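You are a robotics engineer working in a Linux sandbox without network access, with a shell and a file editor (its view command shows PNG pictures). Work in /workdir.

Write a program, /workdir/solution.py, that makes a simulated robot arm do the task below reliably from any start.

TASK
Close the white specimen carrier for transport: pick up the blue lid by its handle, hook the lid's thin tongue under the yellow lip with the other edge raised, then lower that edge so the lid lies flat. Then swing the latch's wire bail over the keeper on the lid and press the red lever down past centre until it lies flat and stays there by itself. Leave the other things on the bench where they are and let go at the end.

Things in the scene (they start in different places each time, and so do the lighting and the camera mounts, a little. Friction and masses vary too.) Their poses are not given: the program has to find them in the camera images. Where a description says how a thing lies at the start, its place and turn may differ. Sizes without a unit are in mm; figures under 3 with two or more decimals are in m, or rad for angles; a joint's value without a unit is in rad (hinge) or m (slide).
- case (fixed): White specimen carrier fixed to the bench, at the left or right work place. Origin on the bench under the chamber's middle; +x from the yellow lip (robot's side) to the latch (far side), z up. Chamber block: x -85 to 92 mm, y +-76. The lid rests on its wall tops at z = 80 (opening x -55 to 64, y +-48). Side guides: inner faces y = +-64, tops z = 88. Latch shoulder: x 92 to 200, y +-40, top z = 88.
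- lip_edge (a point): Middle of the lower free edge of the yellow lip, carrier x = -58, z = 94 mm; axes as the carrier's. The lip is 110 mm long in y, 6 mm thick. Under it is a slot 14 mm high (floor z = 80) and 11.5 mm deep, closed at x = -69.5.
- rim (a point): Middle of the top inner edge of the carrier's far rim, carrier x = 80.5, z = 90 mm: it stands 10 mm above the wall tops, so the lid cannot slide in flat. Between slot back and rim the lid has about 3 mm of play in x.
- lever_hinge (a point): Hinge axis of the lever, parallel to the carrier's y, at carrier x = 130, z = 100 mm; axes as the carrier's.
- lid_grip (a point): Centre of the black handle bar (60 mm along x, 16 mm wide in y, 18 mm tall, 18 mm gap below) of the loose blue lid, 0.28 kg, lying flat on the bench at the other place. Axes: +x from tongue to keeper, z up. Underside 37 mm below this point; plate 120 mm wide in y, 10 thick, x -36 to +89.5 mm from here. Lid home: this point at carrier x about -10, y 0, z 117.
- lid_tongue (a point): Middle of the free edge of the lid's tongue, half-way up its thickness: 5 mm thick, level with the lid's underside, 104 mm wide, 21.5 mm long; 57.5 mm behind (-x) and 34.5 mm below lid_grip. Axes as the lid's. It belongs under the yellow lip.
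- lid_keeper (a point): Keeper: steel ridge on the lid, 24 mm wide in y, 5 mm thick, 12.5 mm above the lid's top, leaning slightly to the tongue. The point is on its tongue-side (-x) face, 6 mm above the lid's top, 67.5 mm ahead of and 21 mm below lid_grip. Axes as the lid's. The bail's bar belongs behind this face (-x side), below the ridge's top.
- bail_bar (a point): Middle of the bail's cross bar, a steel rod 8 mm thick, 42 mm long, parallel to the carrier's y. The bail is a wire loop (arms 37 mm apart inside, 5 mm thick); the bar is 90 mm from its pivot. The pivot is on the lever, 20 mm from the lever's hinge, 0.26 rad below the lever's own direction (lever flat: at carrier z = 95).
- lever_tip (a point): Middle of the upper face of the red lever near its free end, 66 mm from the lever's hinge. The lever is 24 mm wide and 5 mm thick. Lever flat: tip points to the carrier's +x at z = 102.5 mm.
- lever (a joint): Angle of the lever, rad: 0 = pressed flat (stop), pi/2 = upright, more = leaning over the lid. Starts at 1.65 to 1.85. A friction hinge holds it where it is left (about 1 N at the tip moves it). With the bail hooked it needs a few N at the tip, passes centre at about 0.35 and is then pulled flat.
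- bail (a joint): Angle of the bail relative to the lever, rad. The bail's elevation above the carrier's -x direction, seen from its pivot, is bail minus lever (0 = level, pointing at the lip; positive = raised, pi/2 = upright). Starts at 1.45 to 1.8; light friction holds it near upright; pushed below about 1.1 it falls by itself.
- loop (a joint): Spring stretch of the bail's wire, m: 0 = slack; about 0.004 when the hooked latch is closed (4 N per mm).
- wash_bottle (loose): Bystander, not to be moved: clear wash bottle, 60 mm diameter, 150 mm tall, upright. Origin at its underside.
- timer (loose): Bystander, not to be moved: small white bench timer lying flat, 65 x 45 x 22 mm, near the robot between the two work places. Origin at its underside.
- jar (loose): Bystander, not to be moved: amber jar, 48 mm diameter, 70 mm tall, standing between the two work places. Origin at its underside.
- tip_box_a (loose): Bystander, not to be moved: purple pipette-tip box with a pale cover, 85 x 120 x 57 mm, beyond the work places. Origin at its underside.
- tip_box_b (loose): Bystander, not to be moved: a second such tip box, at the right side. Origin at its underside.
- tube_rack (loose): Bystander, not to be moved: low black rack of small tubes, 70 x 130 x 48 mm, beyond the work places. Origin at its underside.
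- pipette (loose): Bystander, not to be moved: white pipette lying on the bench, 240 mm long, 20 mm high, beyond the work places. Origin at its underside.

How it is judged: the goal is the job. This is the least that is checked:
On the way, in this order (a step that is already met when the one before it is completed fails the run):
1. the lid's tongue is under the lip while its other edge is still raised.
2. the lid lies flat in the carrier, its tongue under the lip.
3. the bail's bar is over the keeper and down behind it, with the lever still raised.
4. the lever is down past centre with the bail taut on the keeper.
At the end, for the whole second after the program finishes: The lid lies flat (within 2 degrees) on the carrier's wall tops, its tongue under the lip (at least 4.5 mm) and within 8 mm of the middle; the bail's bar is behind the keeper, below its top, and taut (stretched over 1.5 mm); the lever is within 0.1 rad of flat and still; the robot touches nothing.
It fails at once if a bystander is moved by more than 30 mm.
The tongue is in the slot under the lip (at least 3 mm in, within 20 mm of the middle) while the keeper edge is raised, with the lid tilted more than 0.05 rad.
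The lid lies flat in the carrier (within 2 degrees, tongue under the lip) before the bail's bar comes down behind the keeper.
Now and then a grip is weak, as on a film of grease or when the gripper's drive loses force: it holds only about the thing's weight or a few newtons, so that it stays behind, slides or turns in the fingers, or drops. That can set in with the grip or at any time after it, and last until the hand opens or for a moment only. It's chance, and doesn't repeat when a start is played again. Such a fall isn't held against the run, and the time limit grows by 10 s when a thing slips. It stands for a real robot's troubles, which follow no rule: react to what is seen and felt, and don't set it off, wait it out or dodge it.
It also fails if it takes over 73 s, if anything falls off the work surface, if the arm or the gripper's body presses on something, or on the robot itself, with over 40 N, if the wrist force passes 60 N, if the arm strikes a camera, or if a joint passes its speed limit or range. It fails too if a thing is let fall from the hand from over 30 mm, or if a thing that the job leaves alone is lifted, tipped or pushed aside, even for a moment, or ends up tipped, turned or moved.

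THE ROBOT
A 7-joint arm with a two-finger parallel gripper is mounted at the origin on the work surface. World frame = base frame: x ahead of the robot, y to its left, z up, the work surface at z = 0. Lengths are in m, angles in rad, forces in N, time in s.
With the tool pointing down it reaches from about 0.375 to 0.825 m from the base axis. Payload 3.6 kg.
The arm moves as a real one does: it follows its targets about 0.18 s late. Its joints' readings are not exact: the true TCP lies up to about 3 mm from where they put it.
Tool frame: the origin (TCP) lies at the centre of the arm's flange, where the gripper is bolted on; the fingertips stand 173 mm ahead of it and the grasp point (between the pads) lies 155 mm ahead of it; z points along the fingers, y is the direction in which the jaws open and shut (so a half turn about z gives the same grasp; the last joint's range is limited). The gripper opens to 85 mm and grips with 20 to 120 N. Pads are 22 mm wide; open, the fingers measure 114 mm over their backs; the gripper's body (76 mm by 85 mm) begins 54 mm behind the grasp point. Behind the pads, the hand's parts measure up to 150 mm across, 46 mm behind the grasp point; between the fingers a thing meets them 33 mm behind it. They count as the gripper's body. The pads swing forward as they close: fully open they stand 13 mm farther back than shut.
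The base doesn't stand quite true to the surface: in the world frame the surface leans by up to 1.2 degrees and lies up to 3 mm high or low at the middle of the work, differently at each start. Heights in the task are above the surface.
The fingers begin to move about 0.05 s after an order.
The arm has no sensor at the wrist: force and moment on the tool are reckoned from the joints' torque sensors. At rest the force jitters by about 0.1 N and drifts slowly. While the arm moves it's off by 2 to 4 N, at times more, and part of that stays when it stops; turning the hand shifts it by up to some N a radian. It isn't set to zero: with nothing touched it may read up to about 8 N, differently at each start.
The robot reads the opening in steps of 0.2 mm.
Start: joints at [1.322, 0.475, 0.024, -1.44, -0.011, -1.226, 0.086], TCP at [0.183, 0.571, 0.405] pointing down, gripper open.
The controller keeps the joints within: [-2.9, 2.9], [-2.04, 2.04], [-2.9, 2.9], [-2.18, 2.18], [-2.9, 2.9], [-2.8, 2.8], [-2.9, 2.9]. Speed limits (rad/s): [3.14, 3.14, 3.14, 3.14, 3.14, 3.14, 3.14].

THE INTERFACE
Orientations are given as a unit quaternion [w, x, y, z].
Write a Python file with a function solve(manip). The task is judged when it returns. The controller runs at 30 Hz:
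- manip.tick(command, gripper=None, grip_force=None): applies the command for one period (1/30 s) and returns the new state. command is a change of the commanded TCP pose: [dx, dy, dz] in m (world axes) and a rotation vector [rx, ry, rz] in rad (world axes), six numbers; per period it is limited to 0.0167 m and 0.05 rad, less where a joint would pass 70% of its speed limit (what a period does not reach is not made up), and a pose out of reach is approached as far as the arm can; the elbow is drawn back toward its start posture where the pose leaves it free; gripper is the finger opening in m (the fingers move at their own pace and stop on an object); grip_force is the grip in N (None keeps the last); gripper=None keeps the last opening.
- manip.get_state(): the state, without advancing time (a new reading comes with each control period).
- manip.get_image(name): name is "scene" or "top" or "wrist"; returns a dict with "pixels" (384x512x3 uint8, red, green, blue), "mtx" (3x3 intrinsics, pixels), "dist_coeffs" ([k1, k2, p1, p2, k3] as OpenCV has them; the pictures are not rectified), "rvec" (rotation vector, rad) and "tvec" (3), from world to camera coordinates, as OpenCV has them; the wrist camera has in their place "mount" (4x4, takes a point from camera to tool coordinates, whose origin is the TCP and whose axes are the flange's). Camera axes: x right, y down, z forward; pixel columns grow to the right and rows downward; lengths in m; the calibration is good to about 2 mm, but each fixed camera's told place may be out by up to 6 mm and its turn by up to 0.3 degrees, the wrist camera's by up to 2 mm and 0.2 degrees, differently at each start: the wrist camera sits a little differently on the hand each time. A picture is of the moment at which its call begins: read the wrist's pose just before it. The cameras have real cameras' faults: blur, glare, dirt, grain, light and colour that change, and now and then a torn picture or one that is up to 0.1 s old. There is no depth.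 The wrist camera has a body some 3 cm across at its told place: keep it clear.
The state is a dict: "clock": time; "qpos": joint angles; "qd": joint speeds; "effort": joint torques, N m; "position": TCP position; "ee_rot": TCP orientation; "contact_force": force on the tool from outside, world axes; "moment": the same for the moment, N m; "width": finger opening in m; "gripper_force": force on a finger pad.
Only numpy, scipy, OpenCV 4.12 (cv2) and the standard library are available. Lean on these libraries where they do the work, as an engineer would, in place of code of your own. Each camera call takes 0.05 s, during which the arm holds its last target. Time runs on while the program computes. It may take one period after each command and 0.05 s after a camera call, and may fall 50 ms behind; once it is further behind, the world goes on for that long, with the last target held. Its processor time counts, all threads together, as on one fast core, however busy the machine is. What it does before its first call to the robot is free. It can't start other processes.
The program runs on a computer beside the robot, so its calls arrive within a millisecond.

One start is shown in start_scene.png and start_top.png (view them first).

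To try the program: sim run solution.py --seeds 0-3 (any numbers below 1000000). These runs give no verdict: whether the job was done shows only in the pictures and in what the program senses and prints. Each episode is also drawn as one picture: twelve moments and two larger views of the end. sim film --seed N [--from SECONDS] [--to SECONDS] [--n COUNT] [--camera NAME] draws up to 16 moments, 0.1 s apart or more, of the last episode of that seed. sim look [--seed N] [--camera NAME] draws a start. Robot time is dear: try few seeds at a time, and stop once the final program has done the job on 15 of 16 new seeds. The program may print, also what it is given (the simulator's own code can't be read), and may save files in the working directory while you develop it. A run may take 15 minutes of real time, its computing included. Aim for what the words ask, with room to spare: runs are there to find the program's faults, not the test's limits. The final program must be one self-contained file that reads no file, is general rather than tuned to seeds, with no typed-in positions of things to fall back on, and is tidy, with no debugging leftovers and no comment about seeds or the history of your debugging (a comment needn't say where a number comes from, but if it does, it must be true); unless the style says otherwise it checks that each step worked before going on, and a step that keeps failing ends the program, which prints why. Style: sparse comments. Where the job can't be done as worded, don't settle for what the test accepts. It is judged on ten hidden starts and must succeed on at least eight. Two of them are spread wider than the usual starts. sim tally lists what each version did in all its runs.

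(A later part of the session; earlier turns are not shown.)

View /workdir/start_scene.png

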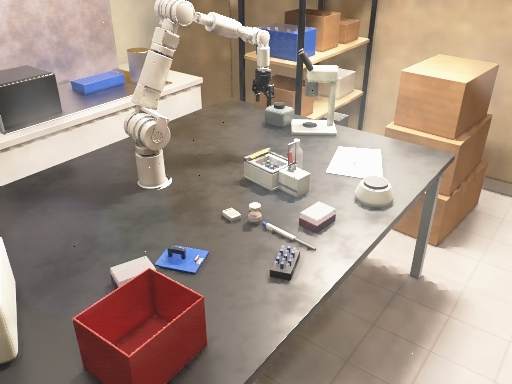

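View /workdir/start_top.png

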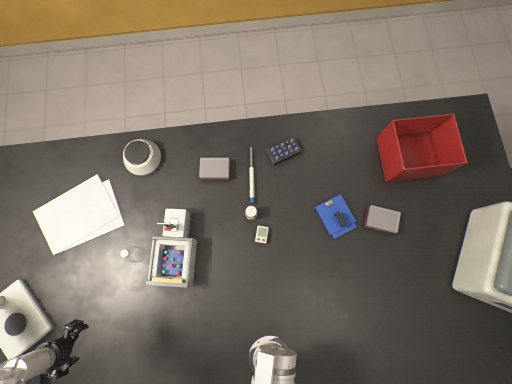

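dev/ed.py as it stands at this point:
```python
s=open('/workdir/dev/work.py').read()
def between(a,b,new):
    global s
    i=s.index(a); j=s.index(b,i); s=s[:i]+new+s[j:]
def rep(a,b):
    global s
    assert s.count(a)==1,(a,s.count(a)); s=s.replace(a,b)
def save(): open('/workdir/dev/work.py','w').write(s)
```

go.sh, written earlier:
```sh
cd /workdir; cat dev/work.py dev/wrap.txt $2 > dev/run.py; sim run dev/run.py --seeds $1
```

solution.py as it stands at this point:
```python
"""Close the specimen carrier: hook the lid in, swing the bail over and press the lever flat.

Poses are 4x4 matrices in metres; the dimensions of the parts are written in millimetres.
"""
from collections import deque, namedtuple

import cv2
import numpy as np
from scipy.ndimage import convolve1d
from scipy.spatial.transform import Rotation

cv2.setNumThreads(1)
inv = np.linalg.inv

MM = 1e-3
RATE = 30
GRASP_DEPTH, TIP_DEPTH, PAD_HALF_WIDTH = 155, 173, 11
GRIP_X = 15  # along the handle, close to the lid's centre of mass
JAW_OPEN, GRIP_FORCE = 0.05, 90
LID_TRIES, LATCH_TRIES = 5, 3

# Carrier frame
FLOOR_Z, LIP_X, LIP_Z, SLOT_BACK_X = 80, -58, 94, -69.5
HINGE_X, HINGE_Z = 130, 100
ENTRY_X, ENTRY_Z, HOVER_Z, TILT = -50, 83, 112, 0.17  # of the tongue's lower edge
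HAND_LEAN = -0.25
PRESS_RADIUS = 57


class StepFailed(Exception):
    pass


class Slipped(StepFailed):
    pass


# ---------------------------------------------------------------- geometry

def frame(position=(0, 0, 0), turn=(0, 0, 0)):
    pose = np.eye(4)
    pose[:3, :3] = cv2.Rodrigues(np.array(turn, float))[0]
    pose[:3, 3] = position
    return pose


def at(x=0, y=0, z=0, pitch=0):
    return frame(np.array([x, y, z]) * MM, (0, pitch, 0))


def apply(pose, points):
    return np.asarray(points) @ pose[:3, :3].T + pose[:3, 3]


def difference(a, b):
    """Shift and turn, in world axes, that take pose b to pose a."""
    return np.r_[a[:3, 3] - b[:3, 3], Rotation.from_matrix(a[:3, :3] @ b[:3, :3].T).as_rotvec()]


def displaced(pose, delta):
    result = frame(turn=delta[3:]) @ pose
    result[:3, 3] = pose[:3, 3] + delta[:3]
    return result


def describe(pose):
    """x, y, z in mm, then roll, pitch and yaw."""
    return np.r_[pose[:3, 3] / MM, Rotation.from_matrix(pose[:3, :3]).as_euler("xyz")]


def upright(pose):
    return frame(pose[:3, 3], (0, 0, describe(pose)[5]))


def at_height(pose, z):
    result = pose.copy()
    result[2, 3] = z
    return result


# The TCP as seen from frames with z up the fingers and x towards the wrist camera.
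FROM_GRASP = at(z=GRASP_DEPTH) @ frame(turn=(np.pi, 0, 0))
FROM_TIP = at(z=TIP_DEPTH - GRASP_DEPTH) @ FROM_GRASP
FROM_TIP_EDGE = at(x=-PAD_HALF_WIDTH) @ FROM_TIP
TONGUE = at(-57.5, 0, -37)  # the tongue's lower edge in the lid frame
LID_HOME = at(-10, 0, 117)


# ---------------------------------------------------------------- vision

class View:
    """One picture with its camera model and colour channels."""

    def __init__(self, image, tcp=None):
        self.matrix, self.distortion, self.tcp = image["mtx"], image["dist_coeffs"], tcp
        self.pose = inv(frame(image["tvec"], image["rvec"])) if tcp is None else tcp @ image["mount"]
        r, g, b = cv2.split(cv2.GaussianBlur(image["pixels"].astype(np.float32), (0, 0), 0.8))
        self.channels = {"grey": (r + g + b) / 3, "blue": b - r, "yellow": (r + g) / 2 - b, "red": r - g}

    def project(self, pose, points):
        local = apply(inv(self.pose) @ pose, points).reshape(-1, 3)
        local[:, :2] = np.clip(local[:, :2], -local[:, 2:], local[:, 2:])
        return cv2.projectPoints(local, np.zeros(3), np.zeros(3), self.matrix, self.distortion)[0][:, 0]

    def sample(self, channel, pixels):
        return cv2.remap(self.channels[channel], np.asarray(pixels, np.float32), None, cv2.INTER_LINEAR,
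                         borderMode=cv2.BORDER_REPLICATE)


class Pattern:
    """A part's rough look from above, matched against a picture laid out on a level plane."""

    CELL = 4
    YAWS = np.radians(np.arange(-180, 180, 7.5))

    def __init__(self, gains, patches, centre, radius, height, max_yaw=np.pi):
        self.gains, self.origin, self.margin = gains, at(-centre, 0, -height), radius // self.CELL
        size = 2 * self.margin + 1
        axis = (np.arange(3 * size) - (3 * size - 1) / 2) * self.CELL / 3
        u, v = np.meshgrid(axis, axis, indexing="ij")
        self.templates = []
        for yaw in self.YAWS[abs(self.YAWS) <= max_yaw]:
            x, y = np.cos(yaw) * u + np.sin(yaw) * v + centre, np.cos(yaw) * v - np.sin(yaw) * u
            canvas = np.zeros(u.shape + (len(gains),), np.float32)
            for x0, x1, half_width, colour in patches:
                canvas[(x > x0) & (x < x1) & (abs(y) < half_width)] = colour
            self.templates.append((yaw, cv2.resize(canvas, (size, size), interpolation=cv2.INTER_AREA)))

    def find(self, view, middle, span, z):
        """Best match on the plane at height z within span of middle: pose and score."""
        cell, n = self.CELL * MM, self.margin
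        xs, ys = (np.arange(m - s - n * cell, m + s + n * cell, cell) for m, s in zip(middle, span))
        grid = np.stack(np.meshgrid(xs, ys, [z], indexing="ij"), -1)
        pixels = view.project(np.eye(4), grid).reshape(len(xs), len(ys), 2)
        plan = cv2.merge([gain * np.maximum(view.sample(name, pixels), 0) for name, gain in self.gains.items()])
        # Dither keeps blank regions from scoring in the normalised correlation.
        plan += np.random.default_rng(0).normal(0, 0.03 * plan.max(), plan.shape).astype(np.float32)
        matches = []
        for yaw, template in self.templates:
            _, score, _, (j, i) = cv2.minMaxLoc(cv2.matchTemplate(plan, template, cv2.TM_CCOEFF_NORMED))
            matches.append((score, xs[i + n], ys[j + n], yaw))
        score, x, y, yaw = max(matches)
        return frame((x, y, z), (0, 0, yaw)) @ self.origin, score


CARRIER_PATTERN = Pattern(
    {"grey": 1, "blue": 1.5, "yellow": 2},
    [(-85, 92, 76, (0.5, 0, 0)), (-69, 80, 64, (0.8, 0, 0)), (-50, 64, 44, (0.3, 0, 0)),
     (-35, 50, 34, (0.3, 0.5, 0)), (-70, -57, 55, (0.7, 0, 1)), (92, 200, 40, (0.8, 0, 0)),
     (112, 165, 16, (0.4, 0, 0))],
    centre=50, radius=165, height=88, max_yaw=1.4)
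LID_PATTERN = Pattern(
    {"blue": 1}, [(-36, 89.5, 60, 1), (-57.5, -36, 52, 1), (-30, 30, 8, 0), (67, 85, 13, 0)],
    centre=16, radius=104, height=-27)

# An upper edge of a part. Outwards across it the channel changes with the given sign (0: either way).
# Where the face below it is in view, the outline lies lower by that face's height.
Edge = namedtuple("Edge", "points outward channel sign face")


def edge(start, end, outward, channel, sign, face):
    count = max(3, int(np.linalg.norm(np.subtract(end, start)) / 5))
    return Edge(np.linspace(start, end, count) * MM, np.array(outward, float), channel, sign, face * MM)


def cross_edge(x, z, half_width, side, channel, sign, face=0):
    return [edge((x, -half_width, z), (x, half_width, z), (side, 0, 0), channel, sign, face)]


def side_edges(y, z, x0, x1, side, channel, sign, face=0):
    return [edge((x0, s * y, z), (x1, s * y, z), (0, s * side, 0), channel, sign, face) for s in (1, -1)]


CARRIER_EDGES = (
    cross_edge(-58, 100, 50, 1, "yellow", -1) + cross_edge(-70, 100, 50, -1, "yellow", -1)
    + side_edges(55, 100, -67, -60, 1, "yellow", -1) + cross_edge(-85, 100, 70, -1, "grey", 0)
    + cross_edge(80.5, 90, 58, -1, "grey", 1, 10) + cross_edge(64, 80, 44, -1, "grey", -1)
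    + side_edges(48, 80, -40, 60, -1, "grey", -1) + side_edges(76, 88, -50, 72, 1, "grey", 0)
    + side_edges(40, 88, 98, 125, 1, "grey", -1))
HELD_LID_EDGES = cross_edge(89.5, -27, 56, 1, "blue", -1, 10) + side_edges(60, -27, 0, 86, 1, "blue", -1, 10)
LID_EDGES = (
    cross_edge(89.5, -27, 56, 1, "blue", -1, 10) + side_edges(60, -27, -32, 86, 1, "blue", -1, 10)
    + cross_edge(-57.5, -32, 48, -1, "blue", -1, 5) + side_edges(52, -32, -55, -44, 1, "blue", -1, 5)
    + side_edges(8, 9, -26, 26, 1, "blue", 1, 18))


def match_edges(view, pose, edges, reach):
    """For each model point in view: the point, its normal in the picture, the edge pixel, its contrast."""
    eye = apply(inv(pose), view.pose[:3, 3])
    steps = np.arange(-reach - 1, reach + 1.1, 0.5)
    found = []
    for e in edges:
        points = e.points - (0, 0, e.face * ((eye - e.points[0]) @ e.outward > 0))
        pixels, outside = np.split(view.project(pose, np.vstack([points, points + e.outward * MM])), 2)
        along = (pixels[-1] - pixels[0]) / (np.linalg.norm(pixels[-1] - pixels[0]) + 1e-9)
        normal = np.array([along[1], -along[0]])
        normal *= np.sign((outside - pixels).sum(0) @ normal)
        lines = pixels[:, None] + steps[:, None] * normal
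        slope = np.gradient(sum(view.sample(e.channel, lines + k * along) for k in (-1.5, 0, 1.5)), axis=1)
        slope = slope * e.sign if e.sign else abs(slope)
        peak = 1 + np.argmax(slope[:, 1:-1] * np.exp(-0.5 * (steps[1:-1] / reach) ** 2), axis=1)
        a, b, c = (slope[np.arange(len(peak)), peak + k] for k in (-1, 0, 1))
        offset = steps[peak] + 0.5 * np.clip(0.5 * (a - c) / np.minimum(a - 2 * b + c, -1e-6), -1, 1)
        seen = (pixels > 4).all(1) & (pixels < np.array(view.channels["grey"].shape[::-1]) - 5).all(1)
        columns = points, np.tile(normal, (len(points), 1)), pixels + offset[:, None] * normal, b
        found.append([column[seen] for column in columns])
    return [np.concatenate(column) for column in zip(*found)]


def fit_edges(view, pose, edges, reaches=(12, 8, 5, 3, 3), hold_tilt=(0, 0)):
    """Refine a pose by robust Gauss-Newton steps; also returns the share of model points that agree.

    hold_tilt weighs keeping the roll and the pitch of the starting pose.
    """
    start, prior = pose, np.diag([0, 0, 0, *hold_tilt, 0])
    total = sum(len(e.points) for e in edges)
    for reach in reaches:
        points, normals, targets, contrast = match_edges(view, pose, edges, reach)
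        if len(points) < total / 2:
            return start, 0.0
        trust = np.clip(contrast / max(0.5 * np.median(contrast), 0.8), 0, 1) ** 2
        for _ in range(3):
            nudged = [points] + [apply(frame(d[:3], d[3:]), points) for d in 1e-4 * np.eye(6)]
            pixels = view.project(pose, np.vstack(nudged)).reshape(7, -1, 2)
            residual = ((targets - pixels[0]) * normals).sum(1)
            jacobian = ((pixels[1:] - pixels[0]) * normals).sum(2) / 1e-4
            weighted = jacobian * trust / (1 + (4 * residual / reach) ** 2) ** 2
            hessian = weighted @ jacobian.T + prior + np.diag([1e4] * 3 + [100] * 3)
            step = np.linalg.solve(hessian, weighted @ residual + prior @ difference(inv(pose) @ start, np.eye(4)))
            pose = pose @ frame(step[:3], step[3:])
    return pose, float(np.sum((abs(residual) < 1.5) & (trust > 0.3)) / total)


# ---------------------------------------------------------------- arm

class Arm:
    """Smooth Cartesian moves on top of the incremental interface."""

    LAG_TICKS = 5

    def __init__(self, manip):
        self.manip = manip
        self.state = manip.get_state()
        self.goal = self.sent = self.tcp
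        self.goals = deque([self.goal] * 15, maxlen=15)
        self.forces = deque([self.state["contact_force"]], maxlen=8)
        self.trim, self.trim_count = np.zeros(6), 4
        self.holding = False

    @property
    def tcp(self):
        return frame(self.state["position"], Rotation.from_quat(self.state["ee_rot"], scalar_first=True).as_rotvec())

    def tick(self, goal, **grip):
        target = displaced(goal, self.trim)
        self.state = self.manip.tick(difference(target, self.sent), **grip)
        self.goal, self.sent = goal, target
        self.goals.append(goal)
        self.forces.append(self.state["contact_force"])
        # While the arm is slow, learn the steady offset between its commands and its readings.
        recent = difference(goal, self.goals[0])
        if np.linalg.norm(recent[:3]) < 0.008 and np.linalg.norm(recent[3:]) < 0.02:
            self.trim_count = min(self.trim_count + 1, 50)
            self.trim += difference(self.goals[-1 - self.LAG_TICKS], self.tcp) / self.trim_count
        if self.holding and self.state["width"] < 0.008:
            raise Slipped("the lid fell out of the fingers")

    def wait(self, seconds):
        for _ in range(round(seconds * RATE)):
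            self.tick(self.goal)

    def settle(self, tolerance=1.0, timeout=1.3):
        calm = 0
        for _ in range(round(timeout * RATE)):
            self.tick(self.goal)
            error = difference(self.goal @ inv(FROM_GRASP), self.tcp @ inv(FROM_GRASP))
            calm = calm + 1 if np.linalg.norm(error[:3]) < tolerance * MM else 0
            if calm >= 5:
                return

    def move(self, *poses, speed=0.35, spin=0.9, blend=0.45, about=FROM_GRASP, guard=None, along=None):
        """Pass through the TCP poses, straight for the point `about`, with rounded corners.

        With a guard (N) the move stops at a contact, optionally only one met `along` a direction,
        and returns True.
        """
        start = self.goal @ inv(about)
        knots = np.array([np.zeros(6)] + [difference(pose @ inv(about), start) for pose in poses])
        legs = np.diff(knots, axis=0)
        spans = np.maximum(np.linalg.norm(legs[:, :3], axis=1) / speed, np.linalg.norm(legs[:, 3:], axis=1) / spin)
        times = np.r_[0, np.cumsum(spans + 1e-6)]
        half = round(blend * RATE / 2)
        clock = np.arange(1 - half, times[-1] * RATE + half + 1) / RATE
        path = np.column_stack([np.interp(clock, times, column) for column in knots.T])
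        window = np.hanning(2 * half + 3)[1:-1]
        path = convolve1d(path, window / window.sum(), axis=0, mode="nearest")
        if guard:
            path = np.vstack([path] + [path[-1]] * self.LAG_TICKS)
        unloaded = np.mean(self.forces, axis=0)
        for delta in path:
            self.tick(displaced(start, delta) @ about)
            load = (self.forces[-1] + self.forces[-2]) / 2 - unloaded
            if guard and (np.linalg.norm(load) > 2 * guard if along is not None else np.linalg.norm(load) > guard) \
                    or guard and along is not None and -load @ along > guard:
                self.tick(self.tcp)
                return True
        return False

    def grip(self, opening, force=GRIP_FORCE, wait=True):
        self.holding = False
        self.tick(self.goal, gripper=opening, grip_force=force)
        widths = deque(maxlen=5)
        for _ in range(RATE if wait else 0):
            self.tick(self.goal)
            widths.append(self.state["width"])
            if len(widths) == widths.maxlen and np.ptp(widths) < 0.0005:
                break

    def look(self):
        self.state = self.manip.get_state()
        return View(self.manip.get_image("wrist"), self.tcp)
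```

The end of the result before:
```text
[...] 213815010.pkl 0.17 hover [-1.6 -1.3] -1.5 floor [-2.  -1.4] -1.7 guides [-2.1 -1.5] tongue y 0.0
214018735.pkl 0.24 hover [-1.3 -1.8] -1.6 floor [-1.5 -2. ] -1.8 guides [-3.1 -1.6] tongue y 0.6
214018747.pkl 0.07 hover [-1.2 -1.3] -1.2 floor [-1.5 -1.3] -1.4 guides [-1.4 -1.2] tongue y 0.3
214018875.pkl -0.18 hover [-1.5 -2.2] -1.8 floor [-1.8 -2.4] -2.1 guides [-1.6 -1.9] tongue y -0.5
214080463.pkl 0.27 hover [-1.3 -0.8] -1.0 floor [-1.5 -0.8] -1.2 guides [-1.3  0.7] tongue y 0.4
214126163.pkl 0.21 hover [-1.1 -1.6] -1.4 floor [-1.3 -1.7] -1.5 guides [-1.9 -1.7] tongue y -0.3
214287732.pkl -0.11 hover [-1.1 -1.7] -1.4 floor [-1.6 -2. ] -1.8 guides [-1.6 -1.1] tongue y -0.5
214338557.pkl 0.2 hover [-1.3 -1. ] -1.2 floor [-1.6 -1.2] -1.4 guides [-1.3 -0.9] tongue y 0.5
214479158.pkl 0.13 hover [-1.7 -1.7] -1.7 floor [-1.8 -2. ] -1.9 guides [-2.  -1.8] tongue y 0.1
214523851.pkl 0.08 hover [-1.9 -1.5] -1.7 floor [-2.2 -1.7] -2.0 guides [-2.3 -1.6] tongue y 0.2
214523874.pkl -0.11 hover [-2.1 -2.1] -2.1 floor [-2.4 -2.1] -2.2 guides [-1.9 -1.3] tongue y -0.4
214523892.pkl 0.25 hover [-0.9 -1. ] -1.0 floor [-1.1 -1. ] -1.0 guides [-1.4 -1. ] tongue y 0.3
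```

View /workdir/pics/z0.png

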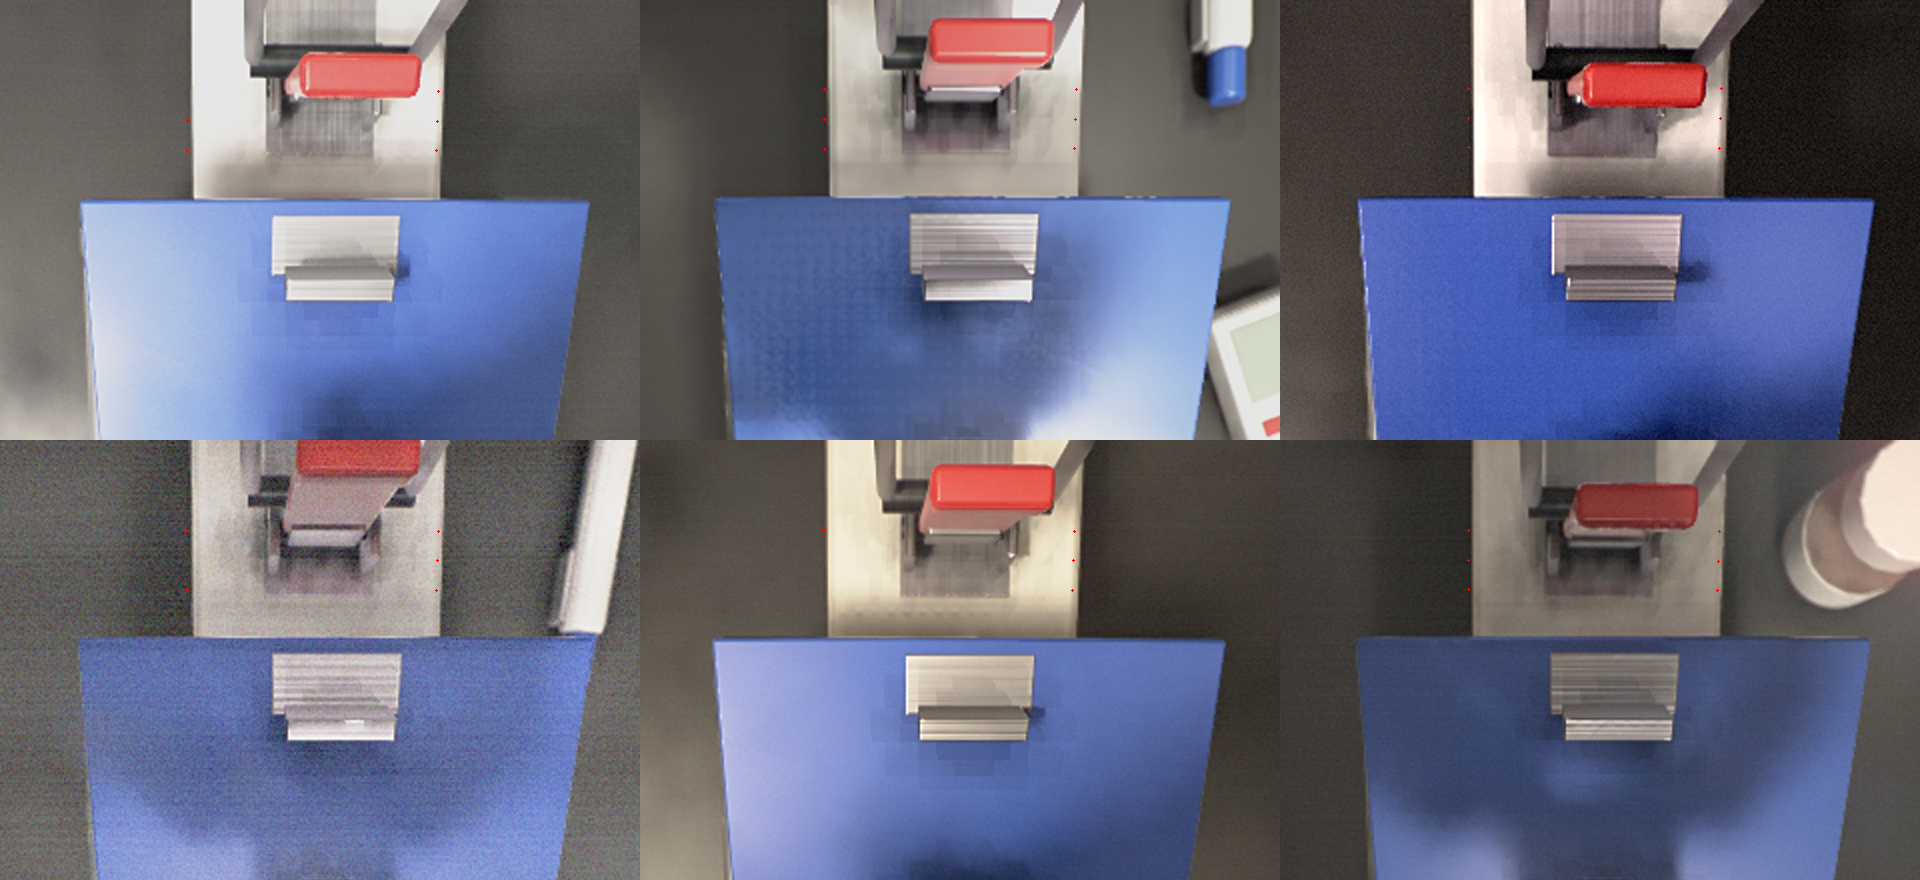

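```bash
cd /workdir/dev; python3 - <<'E'
from ed import *
rep('reaches=(12, 8, 5, 3, 3), hold_tilt=(0, 0)):','reaches=(12, 8, 5, 3, 3), hold=np.zeros(6)):')
rep("hold_tilt weighs keeping the roll and the pitch of the starting pose.","hold weighs keeping the starting pose's x, y, z, roll, pitch and yaw.")
rep("np.diag([0, 0, 0, *hold_tilt, 0])","np.diag(hold)")
rep("hold_tilt=(2e4, 2e4)","hold=NEARLY_LEVEL")
rep("hold_tilt=(1e7, 0)","hold=NO_ROLL")
rep("hold_tilt=(1e5, 0)","hold=NO_ROLL")
between("# The tongue's tip is left out","def match_edges",'''LID_EDGES = (
    cross_edge(89.5, -27, 56, 1, "blue", -1, 10) + side_edges(60, -27, -32, 86, 1, "blue", -1, 10)
    + corner_edges(-36, -27, 54, 58, -1, "blue", -1) + side_edges(52, -32, -48, -42, 1, "blue", -1, 5)
    + side_edges(8, 9, -26, 26, 1, "blue", 1, 18) + cross_edge(-30, 9, 5, -1, "blue", 1))
TONGUE_TIP_EDGE = cross_edge(-57.5, -32, 48, -1, "blue", -1, 5)

NEARLY_LEVEL = (0, 0, 0, 2e4, 2e4, 0)
NO_ROLL = (0, 0, 0, 1e7, 0, 0)
ONLY_SIDEWAYS = (1e11, 0, 1e11, 1e9, 1e9, 1e9)


''')
rep('HELD_LID_EDGES = ','SHOULDER_EDGES = side_edges(39.5, 88, 113, 134, 1, "grey", -1)\nHELD_LID_EDGES = ')
rep("fit_edges(view, rough, LID_EDGES, (20","fit_edges(view, rough, self.lid_edges(rough), (20")
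rep('''lid = self.measure(lambda view: fit_edges(view, lid, LID_EDGES), 2, StepFailed("lost sight of the lid"))''','''edges = self.lid_edges(lid)
        lid = self.measure(lambda view: fit_edges(view, lid, edges), 2, StepFailed("lost sight of the lid"))''')
rep('''    def is_above_bench''','''    def lid_edges(self, lid):
        """Over the carrier the lip may hide the tongue's tip."""
        return LID_EDGES if abs(self.in_carrier(lid)[1]) < 70 else LID_EDGES + TONGUE_TIP_EDGE

    def is_above_bench''')
rep('''        self.check_hold()
        self.first_held = self.held
        tongue =''','''        tongue =''')
rep('''blend=0.3)
        arm.least_grip = 0
''','''blend=0.3)
        self.check_hold(most_shift=12)
        self.first_held = self.held
        arm.tick(arm.goal)
        arm.least_grip = 0
''')
rep("def check_hold(self):","def check_hold(self, most_shift=7):")
rep("np.linalg.norm(shift[:3]) > 7","np.linalg.norm(shift[:3]) > most_shift")
rep("(JAW_NARROW, 13, 0.02)","(JAW_NARROW, 11, 0.02)")
rep('''        self.arm.settle()
        self.check_hold()

''','''        self.arm.settle()
        self.check_hold()

    def centre(self):
        """Seen from the tilted hand the carrier shifts sideways a little, so find its middle again."""
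        def fit(view):
            return fit_edges(view, self.carrier, SHOULDER_EDGES, (8, 5, 3), hold=ONLY_SIDEWAYS)

        old=self.carrier
        try:
            self.carrier = self.measure(fit, 0.8, StepFailed("the shoulder is unclear; keeping the surveyed pose"))
        except StepFailed as failure:
            self.note(failure)
        DBG('centre',describe(inv(old)@self.carrier))

''')
rep('''                self.hook()
''','''                self.centre()
                self.hook()
''')
rep("if angle < 0.25:","if angle < 0.2:")
rep('''        arm.holding = False
        if self.rest''','''        arm.holding, arm.least_grip = False, 0
        if self.rest''')
save()
E
cd ..; for p in "100 220"; do set -- $p; (cat dev/fault.txt; echo "YDROP=$2") > dev/f2.txt; bash dev/go.sh $1 dev/f2.txt; done; bash dev/go.sh 11-14
```

```text
seed 100: ran (48.97 s, 0.12 s of it while the program computed)
  peaks (forces smoothed over 0.04 s; joint_speed as a share of its limit): {'wrist_N': 15.71, 'joint_speed': 0.47}
  printed:
    /workdir/data/r_214653972.pkl
       5.6 seat [  83.963 -368.261  -76.8      0.008    0.018    0.513] [-76.156 -78.383]
       12.7 INJECT [ -47.11  -212.764  116.611   -0.001   -0.009    0.132] 0
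     13.2 s  the lid fell out of the fingers
       16.9 seat [  -9.119 -130.028  -65.649   -0.206    0.038   -0.018] [-63.71 -68.42]
       23.0 hold [-1.059 -7.357  1.624  0.    -0.03  -0.005]
       24.8 centre [-0.    -0.735 -0.     0.     0.    -0.   ]
       26.6 hold [0.124 0.85  0.214 0.    0.04  0.008]
       26.6 feel True [-50.15    0.338  88.998   0.003  -0.133   0.   ]
       27.8 hold [-0.371  5.982 -1.384 -0.     0.062 -0.003]
       27.8 feel True [-50.201   3.57   83.144   0.003  -0.129  -0.016]
       30.9 hold [-0.603  6.352 -1.695 -0.     0.033  0.002]
       30.9 feel True [-67.715  -1.366  85.242   0.003  -0.206   0.001]
       35.7 seat [-0.1    3.077  0.618  0.     0.016  0.004] [ 1.205 -0.829]
       39.9 bail 14.25 1.65
       47.7 lever False 186.7529951739841 103.61340868451535 6.5 0.0
     47.6 s  done
seed 100 drawn, picture: /workdir/pics/film_28_100.png
1 run
seed 11: ran (38.08 s, 0.23 s of it while the program computed)
  peaks (forces smoothed over 0.04 s; joint_speed as a share of its limit): {'wrist_N': 17.63, 'joint_speed': 0.32}
  printed:
    /workdir/data/r_214714474.pkl
       5.3 seat [ 226.16  -466.698  -71.139   -0.005    0.006   -0.105] [-70.93  -71.657]
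       14.3 centre [ 0.    -0.637  0.    -0.    -0.     0.   ]
       17.0 feel True [-51.412   0.288  81.494   0.001  -0.148   0.004]
       20.0 feel True [-66.735   1.12   82.853   0.005  -0.212  -0.003]
       25.0 seat [-0.172 -0.581  1.111  0.     0.005  0.001] [1.309 0.623]
       29.2 bail 16.0 1.68
       36.7 lever False 185.46378775875576 107.36940676697125 7.0 0.03
     36.7 s  done
seed 12: ran (39.25 s, 0.17 s of it while the program computed)
  peaks (forces smoothed over 0.04 s; joint_speed as a share of its limit): {'wrist_N': 9.97, 'joint_speed': 0.36}
  printed:
    /workdir/data/r_214714452.pkl
       6.9 seat [-16.541 449.959 -81.611  -0.001   0.01   -0.18 ] [-81.259 -82.484]
       15.5 centre [ 0.    -1.276  0.    -0.    -0.     0.   ]
       18.4 feel True [-50.97    0.143  79.304   0.     -0.154  -0.001]
       21.6 feel True [-69.819   0.706  81.979  -0.001  -0.2    -0.003]
       26.2 seat [-0.695 -1.039 -0.169 -0.    -0.008  0.003] [-0.46   0.556]
       30.4 bail 18.5 1.77
       38.0 lever False 186.2614437518272 105.44436264893308 7.0 0.03
     37.9 s  done
seed 13: ran (38.88 s, 0.16 s of it while the program computed)
  peaks (forces smoothed over 0.04 s; joint_speed as a share of its limit): {'wrist_N': 11.19, 'joint_speed': 0.37}
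  printed:
    /workdir/data/r_214714466.pkl
       6.5 seat [-70.256 460.237 -75.59    0.004   0.024  -0.302] [-74.712 -77.743]
       14.9 centre [-0.    -1.079  0.    -0.    -0.    -0.   ]
       17.7 feel True [-50.878   0.024  80.049   0.001  -0.158  -0.003]
       20.7 feel True [-69.055  -0.296  83.     -0.001  -0.2    -0.002]
       25.5 seat [ 0.192 -0.644  0.528  0.     0.008  0.005] [ 0.814 -0.179]
       29.7 bail 18.25 1.8599999999999999
       37.6 lever False 186.62374757619082 102.45904764736508 6.5 0.0
     37.5 s  done
seed 14: ran (37.82 s, 0.17 s of it while the program computed)
  peaks (forces smoothed over 0.04 s; joint_speed as a share of its limit): {'wrist_N': 10.9, 'joint_speed': 0.29}
  printed:
    /workdir/data/r_214714476.pkl
       5.7 seat [ 42.236 263.428 -79.719  -0.002   0.011   0.029] [-79.315 -80.717]
       13.6 centre [-0.    -1.026  0.    -0.    -0.    -0.   ]
       16.4 feel True [-51.177   0.151  79.269  -0.001  -0.155  -0.   ]
       19.5 feel True [-69.587   1.021  81.952  -0.002  -0.199  -0.   ]
       24.2 seat [-0.814 -2.12  -0.257  0.    -0.006 -0.002] [-0.479  0.296]
       28.4 bail 17.25 1.71
       36.5 lever False 186.20174522917998 104.92643146601434 7.0 0.0
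     36.5 s  done
seed 11 drawn, picture: /workdir/pics/film_32_11.png
seed 12 drawn, picture: /workdir/pics/film_32_12.png
seed 13 drawn, picture: /workdir/pics/film_32_13.png
seed 14 drawn, picture: /workdir/pics/film_32_14.png
4 run
```

```bash
cd /workdir; grep -v "DBG(\|old=self.carrier" dev/work.py | sed 's/        t=self.move_tongue/        self.move_tongue/' > solution.py; cat -n solution.py | sed -n '1,45p;235,700p'
```

```text
     1	"""Close the specimen carrier: hook the lid in, swing the bail over and press the lever flat.
     2	
     3	Poses are 4x4 matrices in metres; the dimensions of the parts are written in millimetres.
     4	"""
     5	from collections import deque, namedtuple
     6	
     7	import cv2
     8	import numpy as np
     9	from scipy.ndimage import convolve1d
    10	from scipy.spatial.transform import Rotation
    11	
    12	cv2.setNumThreads(1)
    13	inv = np.linalg.inv
    14	
    15	MM = 1e-3
    16	RATE = 30
    17	GRASP_DEPTH, TIP_DEPTH, PAD_HALF_WIDTH = 155, 173, 11
    18	GRIP_X = 15  # along the handle, close to the lid's centre of mass
    19	JAW_OPEN, JAW_NARROW, GRIP_FORCE = 0.05, 0.032, 90
    20	CAMERA_Y = -18  # the hand's offset that puts the wrist camera over a part's middle
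    21	SURVEY_HEIGHT = 0.245
    22	TOUCH_FORCE, BUMP_FORCE, HARD_FORCE = 6, 14, 28
    23	LID_TRIES, LATCH_TRIES = 5, 3
    24	
    25	# Carrier frame
    26	FLOOR_Z, LIP_X, LIP_Z, SLOT_BACK_X = 80, -58, 94, -69.5
    27	HINGE_X, HINGE_Z = 130, 100
    28	BAR_Z, KEEPER_INSET = 95, 22  # the keeper's face lies this far from the lid's end
    29	HOOKED_LEAD = 4.5
    30	ENTRY_X, HOVER_Z, TILT = -51, 110, 0.17  # of the tongue's lower edge
    31	HAND_LEAN = -0.25
    32	PRESS_RADIUS = 57
    33	
    34	
    35	class StepFailed(Exception):
    36	    pass
    37	
    38	
    39	class Slipped(StepFailed):
    40	    pass
    41	
    42	
    43	# ---------------------------------------------------------------- geometry
    44	
    45	def frame(position=(0, 0, 0), turn=(0, 0, 0)):
   235	    for reach in reaches:
   236	        points, normals, targets, contrast = match_edges(view, pose, edges, reach)
   237	        if len(points) < total / 2:
   238	            return start, 0.0
   239	        trust = np.clip(contrast / max(0.5 * np.median(contrast), 0.8), 0, 1) ** 2
   240	        for _ in range(3):
   241	            nudged = [points] + [apply(frame(d[:3], d[3:]), points) for d in 1e-4 * np.eye(6)]
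   242	            pixels = view.project(pose, np.vstack(nudged)).reshape(7, -1, 2)
   243	            residual = ((targets - pixels[0]) * normals).sum(1)
   244	            jacobian = ((pixels[1:] - pixels[0]) * normals).sum(2) / 1e-4
   245	            weighted = jacobian * trust / (1 + (4 * residual / reach) ** 2) ** 2
   246	            hessian = weighted @ jacobian.T + prior + np.diag([1e4] * 3 + [100] * 3)
   247	            step = np.linalg.solve(hessian, weighted @ residual + prior @ difference(inv(pose) @ start, np.eye(4)))
   248	            pose = pose @ frame(step[:3], step[3:])
   249	    return pose, float(np.sum((abs(residual) < 1.5) & (trust > 0.3)) / total)
   250	
   251	
   252	def grid(*axes):
   253	    return np.stack(np.meshgrid(*axes, indexing="ij"), -1) * MM
   254	
   255	
   256	def end_of_blue(view, carrier, xs, ys, z):
   257	    """The carrier x (mm) at which the lid's blue ends across the whole width ys; NaN if it does not."""
   258	    pixels = view.project(carrier, grid(xs, ys, [z])).reshape(len(xs), -1, 2)
   259	    blueness = np.percentile(view.sample("blue", pixels) / (view.sample("grey", pixels) + 3), 85, axis=1)
   260	    ended = blueness < 0.55 * np.median(blueness[xs < xs[0] + 8])
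   261	    return xs[np.argmax(ended)] if ended.any() else np.nan
   262	
   263	
   264	def bar_lead(view, carrier):
   265	    """How far (mm) the bar's near side lies behind the keeper's face; zero if no bar crosses the lid."""
   266	    bar = end_of_blue(view, carrier, np.arange(27, 62, 0.25), np.linspace(-19, 19, 20), BAR_Z)
   267	    lid_end = end_of_blue(view, carrier, np.arange(62, 90, 0.25), np.r_[-50:-34:2, 36:52:2], FLOOR_Z + 10)
   268	    return np.nan_to_num(lid_end - KEEPER_INSET - bar)
   269	
   270	
   271	def lever_angle(view, carrier):
   272	    """The angle at which the lever's outline is reddest inside and least red just outside."""
   273	    radii = np.linspace(30, 66, 10)
   274	    inside = grid(radii, [-10, 10], [2.5]).reshape(-1, 3)
   275	    outside = np.vstack([grid(radii, [y], [z]).reshape(-1, 3) for y, z in ((14, -2.5), (-14, 2.5))])
   276	    angles = np.arange(0, 2.1, 0.03)
   277	    points = np.array([apply(at(HINGE_X, 0, HINGE_Z, -angle), [inside, outside]) for angle in angles])
   278	    red = view.sample("red", view.project(carrier, points).reshape(2 * len(angles), -1, 2)).mean(axis=1)
   279	    return angles[np.argmax(red[::2] - red[1::2])]
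   280	
   281	
   282	# ---------------------------------------------------------------- arm
   283	
   284	class Arm:
   285	    """Smooth Cartesian moves on top of the incremental interface."""
   286	
   287	    LAG_TICKS = 5
   288	
   289	    def __init__(self, manip):
   290	        self.manip = manip
   291	        self.state = manip.get_state()
   292	        self.goal = self.sent = self.tcp
   293	        self.goals = deque([self.goal] * 15, maxlen=15)
   294	        self.forces = deque([self.state["contact_force"]], maxlen=8)
   295	        self.trim, self.trim_count = np.zeros(6), 4
   296	        self.holding = self.near_contact = False
   297	        self.least_grip = 0
   298	
   299	    @property
   300	    def tcp(self):
   301	        return frame(self.state["position"], Rotation.from_quat(self.state["ee_rot"], scalar_first=True).as_rotvec())
   302	
   303	    def tick(self, goal, **grip):
   304	        target = displaced(goal, self.trim)
   305	        self.state = self.manip.tick(difference(target, self.sent), **grip)
   306	        self.goal, self.sent = goal, target
   307	        self.goals.append(goal)
   308	        self.forces.append(self.state["contact_force"])
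   309	        # While the arm is slow and free, learn the steady offset between its commands and its readings.
   310	        recent = difference(goal, self.goals[0])
   311	        if not self.near_contact and np.linalg.norm(recent[:3]) < 0.008 and np.linalg.norm(recent[3:]) < 0.02:
   312	            self.trim_count = min(self.trim_count + 1, 50)
   313	            self.trim += difference(self.goals[-1 - self.LAG_TICKS], self.tcp) / self.trim_count
   314	        if self.holding and self.state["width"] < 0.008:
   315	            raise Slipped("the lid fell out of the fingers")
   316	        if self.holding and self.state["gripper_force"] < self.least_grip:
   317	            raise Slipped("the grip has gone weak")
   318	
   319	    def wait(self, seconds):
   320	        for _ in range(round(seconds * RATE)):
   321	            self.tick(self.goal)
   322	
   323	    def settle(self, tolerance=1.0, timeout=1.3):
   324	        calm, self.near_contact = 0, False
   325	        for _ in range(round(timeout * RATE)):
   326	            self.tick(self.goal)
   327	            error = difference(self.goal @ inv(FROM_GRASP), self.tcp @ inv(FROM_GRASP))
   328	            calm = calm + 1 if np.linalg.norm(error[:3]) < tolerance * MM else 0
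   329	            if calm >= 5:
   330	                return
   331	
   332	    def move(self, *poses, speed=0.35, spin=0.9, blend=0.45, about=FROM_GRASP, guard=None, along=(0, 0, 0)):
   333	        """Pass through the TCP poses, straight for the point `about`, with rounded corners.
   334	
   335	        A guarded move stops and returns True at a load of `guard` N, or at a light touch met
   336	        in the direction `along`.
   337	        """
   338	        start = self.goal @ inv(about)
   339	        knots = np.array([np.zeros(6)] + [difference(pose @ inv(about), start) for pose in poses])
   340	        legs = np.diff(knots, axis=0)
   341	        spans = np.maximum(np.linalg.norm(legs[:, :3], axis=1) / speed, np.linalg.norm(legs[:, 3:], axis=1) / spin)
   342	        times = np.r_[0, np.cumsum(spans + 1e-6)]
   343	        half = round(blend * RATE / 2)
   344	        clock = np.arange(1 - half, times[-1] * RATE + half + 1) / RATE
   345	        path = np.column_stack([np.interp(clock, times, column) for column in knots.T])
   346	        window = np.hanning(2 * half + 3)[1:-1]
   347	        path = convolve1d(path, window / window.sum(), axis=0, mode="nearest")
   348	        self.near_contact = guard is not None
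   349	        if guard:
   350	            path = np.vstack([path] + [path[-1]] * self.LAG_TICKS)
   351	        unloaded = np.mean(self.forces, axis=0)
   352	        for delta in path:
   353	            self.tick(displaced(start, delta) @ about)
   354	            load = (self.forces[-1] + self.forces[-2]) / 2 - unloaded
   355	            if guard and (np.linalg.norm(load) > guard or -load @ along > TOUCH_FORCE):
   356	                self.stop()
   357	                return True
   358	        return False
   359	
   360	    def stop(self):
   361	        """Take the present pose as the goal, which also eases off any load."""
   362	        self.tick(self.tcp)
   363	
   364	    def grip(self, opening, force=GRIP_FORCE, wait=True):
   365	        self.holding = False
   366	        self.tick(self.goal, gripper=opening, grip_force=force)
   367	        widths = deque(maxlen=5)
   368	        for _ in range(RATE if wait else 0):
   369	            self.tick(self.goal)
   370	            widths.append(self.state["width"])
   371	            if len(widths) == widths.maxlen and np.ptp(widths) < 0.0005:
   372	                break
   373	
   374	    def look(self):
   375	        self.state = self.manip.get_state()
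   376	        return View(self.manip.get_image("wrist"), self.tcp)
   377	
   378	
   379	# ---------------------------------------------------------------- the job
   380	
   381	class Job:
   382	    WORK_MIDDLE, WORK_SPAN = (0.55, 0.0), (0.3, 0.55)
   383	
   384	    def __init__(self, manip):
   385	        self.manip, self.arm = manip, Arm(manip)
   386	        self.carrier, self.opening = None, JAW_OPEN
   387	        self.held = self.first_held = None  # the lid in the TCP frame
   388	        self.rest = None  # where the TCP can set the lid down
   389	
   390	    def run(self):
   391	        self.carrier = self.spot(CARRIER_PATTERN, 0.088, "carrier")
   392	        lid = self.spot(LID_PATTERN, 0.01, "lid")
   393	        self.survey_carrier()
   394	        self.fit_lid(lid)
   395	        self.swing_bail()
   396	        self.close_lever()
   397	
   398	    def note(self, text):
   399	        print(f"{self.arm.state['clock']:5.1f} s  {text}")
   400	
   401	    def in_carrier(self, pose):
   402	        return describe(inv(self.carrier) @ pose)
   403	
   404	    # Finding things
   405	
   406	    def spot(self, pattern, z, name):
   407	        for _ in range(4):
   408	            pose, score = pattern.find(View(self.manip.get_image("top")), self.WORK_MIDDLE, self.WORK_SPAN, z)
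   409	            if score > 0.45:
   410	                return pose
   411	        raise StepFailed(f"the top camera does not show the {name}")
   412	
   413	    def measure(self, fit, tolerance, failure, least_quality=0.55):
   414	        """Mean of the first two good wrist-camera fits that agree, which rejects torn or stale pictures."""
   415	        poses = []
   416	        for _ in range(5):
   417	            pose, quality = fit(self.arm.look())
   418	            if quality > least_quality:
   419	                for other in poses:
   420	                    gap = difference(other, pose)
   421	                    if np.linalg.norm(gap[:3]) < tolerance * MM and np.linalg.norm(gap[3:]) < tolerance / 70:
   422	                        return displaced(pose, gap / 2)
   423	                poses.append(pose)
   424	            self.arm.tick(self.arm.goal)
   425	        raise failure
   426	
   427	    def travel(self, pose):
   428	        """Go to a pose above everything, keeping clear of the base on long ways."""
   429	        here = self.arm.goal
   430	        via = [at_height(here, pose[2, 3])] if here[2, 3] < pose[2, 3] - 0.03 else []
   431	        middle = displaced(at_height(here, pose[2, 3]), difference(pose, at_height(here, pose[2, 3])) / 2)
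   432	        middle[:2, 3] *= max(1, 0.45 / np.linalg.norm(middle[:2, 3]))
   433	        self.arm.move(*via, middle, pose, speed=0.42, spin=1.1, blend=0.55)
   434	        self.arm.settle()
   435	
   436	    def survey_carrier(self):
   437	        def fit(view):
   438	            rough, _ = CARRIER_PATTERN.find(view, apply(self.carrier, (0.05, 0, 0))[:2], (0.04, 0.04), 0.088)
   439	            return fit_edges(view, rough, CARRIER_EDGES, hold=NEARLY_LEVEL)
   440	
   441	        for height in (230, 250, 215):
   442	            self.travel(self.carrier @ at(-30, CAMERA_Y, height) @ FROM_GRASP)
   443	            try:
   444	                self.carrier = self.measure(fit, 1.2, StepFailed("the carrier's edges do not fit"))
   445	                return
   446	            except StepFailed as failure:
   447	                self.note(failure)
   448	        raise StepFailed("the carrier could not be measured")
   449	
   450	    def survey_lid(self, near):
   451	        """The lid may lie on the bench, on the carrier or aslant on something."""
   452	        def fit(view):
   453	            best = near, 0.0
   454	            for z in (0.01, 0.095, 0.05):
   455	                rough, _ = LID_PATTERN.find(view, near[:2, 3], (0.07, 0.07), self.carrier[2, 3] + z)
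   456	                pose, quality = fit_edges(view, rough, self.lid_edges(rough), (20, 14, 8, 5, 3, 3))
   457	                if quality > best[1] and self.is_above_bench(pose):
   458	                    best = pose, quality
   459	                if best[1] > 0.85:
   460	                    break
   461	            return best
   462	
   463	        self.arm.grip(JAW_OPEN, wait=False)
   464	        for _ in range(3):
   465	            self.travel(at_height(upright(near), self.carrier[2, 3] + SURVEY_HEIGHT) @ at(-10, CAMERA_Y) @ FROM_GRASP)
   466	            # Seen from aside, the carrier's wall may hide one of the lid's edges.
   467	            rough, score = LID_PATTERN.find(self.arm.look(), near[:2, 3], (0.17, 0.2), self.carrier[2, 3] + 0.04)
   468	            if score < 0.45 or np.linalg.norm(rough[:2, 3] - near[:2, 3]) < 0.035:
   469	                break
   470	            near = rough
   471	        return self.measure(fit, 4, StepFailed("the lid is not in the wrist camera's view"))
   472	
   473	    def lid_edges(self, lid):
   474	        """Over the carrier the lip may hide the tongue's tip."""
   475	        return LID_EDGES if abs(self.in_carrier(lid)[1]) < 70 else LID_EDGES + TONGUE_TIP_EDGE
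   476	
   477	    def is_above_bench(self, lid):
   478	        corners = apply(inv(self.carrier) @ lid, grid([-57.5, 89.5], [-60, 60], [-37]))
   479	        return corners[..., 2].min() > -15 * MM
   480	
   481	    def search_lid(self, near):
   482	        try:
   483	            return self.survey_lid(near)
   484	        except StepFailed as failure:
   485	            self.note(failure)
   486	        # Swing the arm out of the top camera's way.
   487	        side = -np.sign(near[1, 3])
   488	        self.travel(frame(turn=(0, 0, 0.6 * side)) @ at(480, 0, 260) @ FROM_GRASP)
   489	        return self.survey_lid(self.spot(LID_PATTERN, 0.03, "lid"))
   490	
   491	    # The lid
   492	
   493	    def fit_lid(self, lid):
   494	        for _ in range(LID_TRIES):
   495	            lid = self.search_lid(lid)
   496	            if self.is_seated(lid):
   497	                return
   498	            try:
   499	                self.pick(lid)
   500	                self.lift()
   501	                self.carry()
   502	                self.centre()
   503	                self.hook()
   504	                lid = self.release()
   505	                if self.is_seated(lid):
   506	                    return
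   507	                self.note("the lid is not seated")
   508	            except StepFailed as failure:
   509	                self.note(failure)
   510	                lid = self.set_down()
   511	        raise StepFailed("the lid could not be seated")
   512	
   513	    def is_seated(self, lid):
   514	        """On the rim the plate's far end would stand 10 mm too high, on the lip its near end more."""
   515	        offset = inv(self.carrier @ LID_HOME) @ lid
   516	        x, y, _, roll, _, yaw = describe(offset)
   517	        rise = apply(offset, grid([-36, 89.5], [0], [-27]))[..., 2] / MM + 27
   518	        return abs(x) < 5 and abs(y) < 7 and abs(rise).max() < 5.5 and abs(roll) < 0.05 and abs(yaw) < 0.08
   519	
   520	    def check_hold(self, most_shift=7):
   521	        """Measure the lid in the hand anew; small shifts are taken into account, large ones are a slip."""
   522	        def fit(view):
   523	            pose, quality = fit_edges(view, view.tcp @ self.held, HELD_LID_EDGES, hold=NO_ROLL)
   524	            return inv(view.tcp) @ pose, quality
   525	
   526	        self.held = self.measure(fit, 0.8, Slipped("the lid is not where it was gripped"), least_quality=0.78)
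   527	        shift = describe(inv(self.first_held) @ self.held)
   528	        if np.linalg.norm(shift[:3]) > most_shift or np.linalg.norm(shift[3:]) > 0.08:
   529	            raise Slipped("the lid has slipped in the fingers")
   530	
   531	    def is_cramped(self, lid):
   532	        """Whether the lid lies so close beside the carrier that the knuckles barely clear its wall."""
   533	        x, y, z = self.in_carrier(lid)[:3]
   534	        return z < FLOOR_Z and abs(y) < 170 and -180 < x < 290
   535	
   536	    def aim(self, lid):
   537	        """The lid pose to line the hand up with, never leaning over the carrier's wall."""
   538	        local = inv(self.carrier) @ lid
   539	        lean, side = local[1, 2], local[1, 3]
   540	        if self.is_cramped(lid) and lean * side < 0:
   541	            return displaced(lid, np.r_[0, 0, 0, self.carrier[:3, 0] * np.arcsin(lean)])
   542	        return lid
   543	
   544	    def pick(self, lid):
   545	        arm = self.arm
   546	        self.opening, height, speed = (JAW_NARROW, 11, 0.02) if self.is_cramped(lid) else (JAW_OPEN, 0, 0.05)
   547	        arm.grip(self.opening, wait=False)
   548	        if arm.move(self.aim(lid) @ at(GRIP_X - 20, 0, 75 + 2 * height) @ FROM_GRASP, speed=0.2, guard=HARD_FORCE):
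   549	            raise StepFailed("the hand met something above the lid")
   550	        arm.settle(1.5)
   551	        edges = self.lid_edges(lid)
   552	        lid = self.measure(lambda view: fit_edges(view, lid, edges), 2, StepFailed("lost sight of the lid"))
   553	        grip = at(GRIP_X, 0, height) @ FROM_GRASP
   554	        grasp = self.aim(lid) @ grip
   555	        arm.move(grasp @ at(z=-50), grasp @ at(z=-28), speed=0.15, blend=0.3)
   556	        if arm.move(grasp, speed=speed, blend=0.3, guard=BUMP_FORCE):
   557	            raise StepFailed("the hand met something on the way to the handle")
   558	        arm.settle()
   559	        arm.grip(0)
   560	        if not 0.011 < arm.state["width"] < 0.021:
   561	            raise StepFailed("the fingers did not close on the handle")
   562	        arm.holding, self.rest = True, grasp
   563	        self.held = self.first_held = inv(grip)
   564	
   565	    def lift(self):
   566	        """Raise the lid to carrying height; until it leaves its place, a weak grip sends it back down."""
   567	        arm = self.arm
   568	        arm.least_grip = 0.85 * GRIP_FORCE
   569	        self.back_out()
   570	        # The closing pads have pressed the lid down, so letting up reads as a load too.
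   571	        if arm.move(at(z=20) @ arm.goal, speed=0.05, blend=0.25, guard=HARD_FORCE):
   572	            raise StepFailed("the lid is caught")
   573	        tongue = self.tongue_goal()
   574	        self.move_tongue(at_height(upright(tongue), max(tongue[2, 3], (HOVER_Z + 6) * MM)), speed=0.22, blend=0.3)
   575	        self.check_hold(most_shift=12)
   576	        self.first_held = self.held
   577	        arm.tick(arm.goal)
   578	        arm.least_grip = 0
   579	
   580	    def tongue_goal(self):
   581	        return inv(self.carrier) @ self.arm.goal @ self.held @ TONGUE
   582	
   583	    def tongue(self):
   584	        return self.in_carrier(self.arm.tcp @ self.held @ TONGUE)
   585	
   586	    def move_tongue(self, *poses, **options):
   587	        """Move the tongue's lower edge through poses in the carrier frame."""
   588	        about = inv(self.held @ TONGUE)
   589	        return self.arm.move(*(self.carrier @ pose @ about for pose in poses), about=about, **options)
   590	
   591	    def back_out(self):
   592	        """Draw a tongue that is partly under the lip out of the slot, so that the lid can be lifted."""
   593	        x, y, z, _, _, yaw = self.tongue()
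   594	        depth = LIP_X + 5 - (x - 52 * abs(np.sin(yaw)))
   595	        if 0 < depth < 22 and abs(y) < 30 and FLOOR_Z - 6 < z < LIP_Z:
   596	            tilted = frame(np.array([x, y, z + 2]) * MM, (0, 0, yaw)) @ at(pitch=-TILT)
   597	            self.move_tongue(tilted, at(depth) @ tilted, speed=0.025, spin=0.2, blend=0.25, guard=HARD_FORCE)
   598	
   599	    def carry(self):
   600	        """Bring the lid over the carrier from the side, clear of the upright latch."""
   601	        y = self.tongue()[1]
   602	        via = [at(ENTRY_X - 25, np.sign(y) * 150, HOVER_Z + 6)] if abs(y) > 70 else []
   603	        self.move_tongue(*via, at(ENTRY_X - 10, 0, HOVER_Z + 3, -TILT), at(ENTRY_X, 0, HOVER_Z, -TILT),
   604	                         speed=0.3 if via else 0.08, spin=0.8, blend=0.55)
   605	        self.rest = self.carrier @ at(ENTRY_X - 2, 0, FLOOR_Z - 2, -0.08) @ inv(self.held @ TONGUE)
   606	        self.arm.settle()
   607	        self.check_hold()
   608	
   609	    def centre(self):
   610	        """Seen from the tilted hand the carrier shifts sideways a little, so find its middle again."""
   611	        def fit(view):
   612	            return fit_edges(view, self.carrier, SHOULDER_EDGES, (8, 5, 3), hold=ONLY_SIDEWAYS)
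   613	
   614	        try:
   615	            self.carrier = self.measure(fit, 0.8, StepFailed("the shoulder is unclear; keeping the surveyed pose"))
   616	        except StepFailed as failure:
   617	            self.note(failure)
   618	
   619	    def feel(self, x, z, direction, speed):
   620	        """Move the tongue of the tilted lid towards x, z until it touches; returns its x and z."""
   621	        self.move_tongue(at(x, 0, z, -TILT), speed=speed, blend=0.25, guard=BUMP_FORCE,
   622	                         along=self.carrier[:3, :3] @ direction)
   623	        self.arm.stop()
   624	        self.check_hold()
   625	        return self.tongue()[[0, 2]]
   626	
   627	    def hook(self):
   628	        """Find the wall tops and the slot's back by touch, then hinge the lid down about its tongue."""
   629	        arm = self.arm
   630	        if self.move_tongue(at(ENTRY_X, 0, FLOOR_Z + 8, -TILT), speed=0.03, blend=0.3, guard=BUMP_FORCE):
   631	            raise StepFailed("the lid met something on the way down to the slot")
   632	        for doubt in (3, 4, 4):
   633	            _, floor = self.feel(ENTRY_X, FLOOR_Z - 4, (0, 0, -1), 0.009)
   634	            if floor < FLOOR_Z + doubt:
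   635	                break
   636	        else:
   637	            raise StepFailed("the lid does not go down between the guides")
   638	        floor = max(floor, FLOOR_Z - 2)
   639	        x = ENTRY_X
   640	        for _ in range(3):
   641	            self.move_tongue(at(x, 0, floor + 3, -TILT), speed=0.02, spin=0.25, blend=0.2)
   642	            arm.settle(0.8, 0.6)
   643	            x, _ = self.feel(SLOT_BACK_X - 5, floor + 3, (-1, 0, 0), 0.014)
   644	            if x > SLOT_BACK_X + 6:
   645	                self.note("the tongue stopped short of the slot's back")
   646	            else:
   647	                x -= 0.5
   648	                bumped = self.move_tongue(at(x, 0, floor + 2), speed=0.02, spin=0.14, blend=0.3, guard=BUMP_FORCE)
   649	                if not bumped:
   650	                    self.move_tongue(at(x, 0, floor - 3), speed=0.008, blend=0.2, guard=BUMP_FORCE,
   651	                                     along=-self.carrier[:3, 2])
   652	                    arm.stop()
   653	                if self.in_carrier(arm.tcp @ self.held @ at(89.5, 0, -37))[2] < floor + 5:
   654	                    return
   655	                self.note("the keeper edge caught on the way down")
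   656	            x += 4
   657	        raise StepFailed("the lid does not go in")
   658	
   659	    def let_go(self):
   660	        """Open the fingers and draw them straight back; returns about where the lid is."""
   661	        self.arm.grip(self.opening)
   662	        self.rest = None
   663	        lid = self.arm.goal @ inv(FROM_GRASP) @ at(-GRIP_X)
   664	        self.arm.move(self.arm.goal @ at(z=-35), speed=0.15, blend=0.2)
   665	        return lid
   666	
   667	    def set_down(self):
   668	        arm = self.arm
   669	        arm.holding, arm.least_grip = False, 0
   670	        if self.rest is not None and arm.state["width"] > 0.008:
   671	            arm.wait(0.2)
   672	            drop = (arm.goal[2, 3] - self.rest[2, 3]) / MM
   673	            if drop > 45:
   674	                arm.move(at(z=35) @ self.rest, speed=0.15, blend=0.25, guard=BUMP_FORCE)
   675	            if drop > 8:
   676	                arm.move(self.rest, speed=0.03, spin=0.2, blend=0.25, guard=BUMP_FORCE, along=(0, 0, -1))
   677	        return self.let_go()
   678	
   679	    def release(self):
   680	        self.let_go()
   681	        self.arm.grip(0, 40, wait=False)
   682	        self.inspect(self.fingertip(20, 195))
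   683	        home = self.carrier @ LID_HOME
   684	        return self.measure(lambda view: fit_edges(view, home, SEATED_LID_EDGES, hold=NO_ROLL), 2.5,
   685	                            StepFailed("the lid is not in the carrier"))
   686	
   687	    # The latch
   688	
   689	    def fingertip(self, x, z, y=0):
   690	        return self.carrier @ at(x, y, z, HAND_LEAN) @ FROM_TIP
   691	
   692	    def inspect(self, *poses):
   693	        self.arm.move(*poses, speed=0.22, about=FROM_TIP)
   694	        self.arm.settle(1.5)
   695	
   696	    def read_latch(self):
   697	        """The bar's lead on the keeper and the lever's angle, each the median of three pictures."""
   698	        views = [self.arm.look() for _ in range(3)]
   699	        return np.median([(bar_lead(view, self.carrier), lever_angle(view, self.carrier)) for view in views], axis=0)
   700
```

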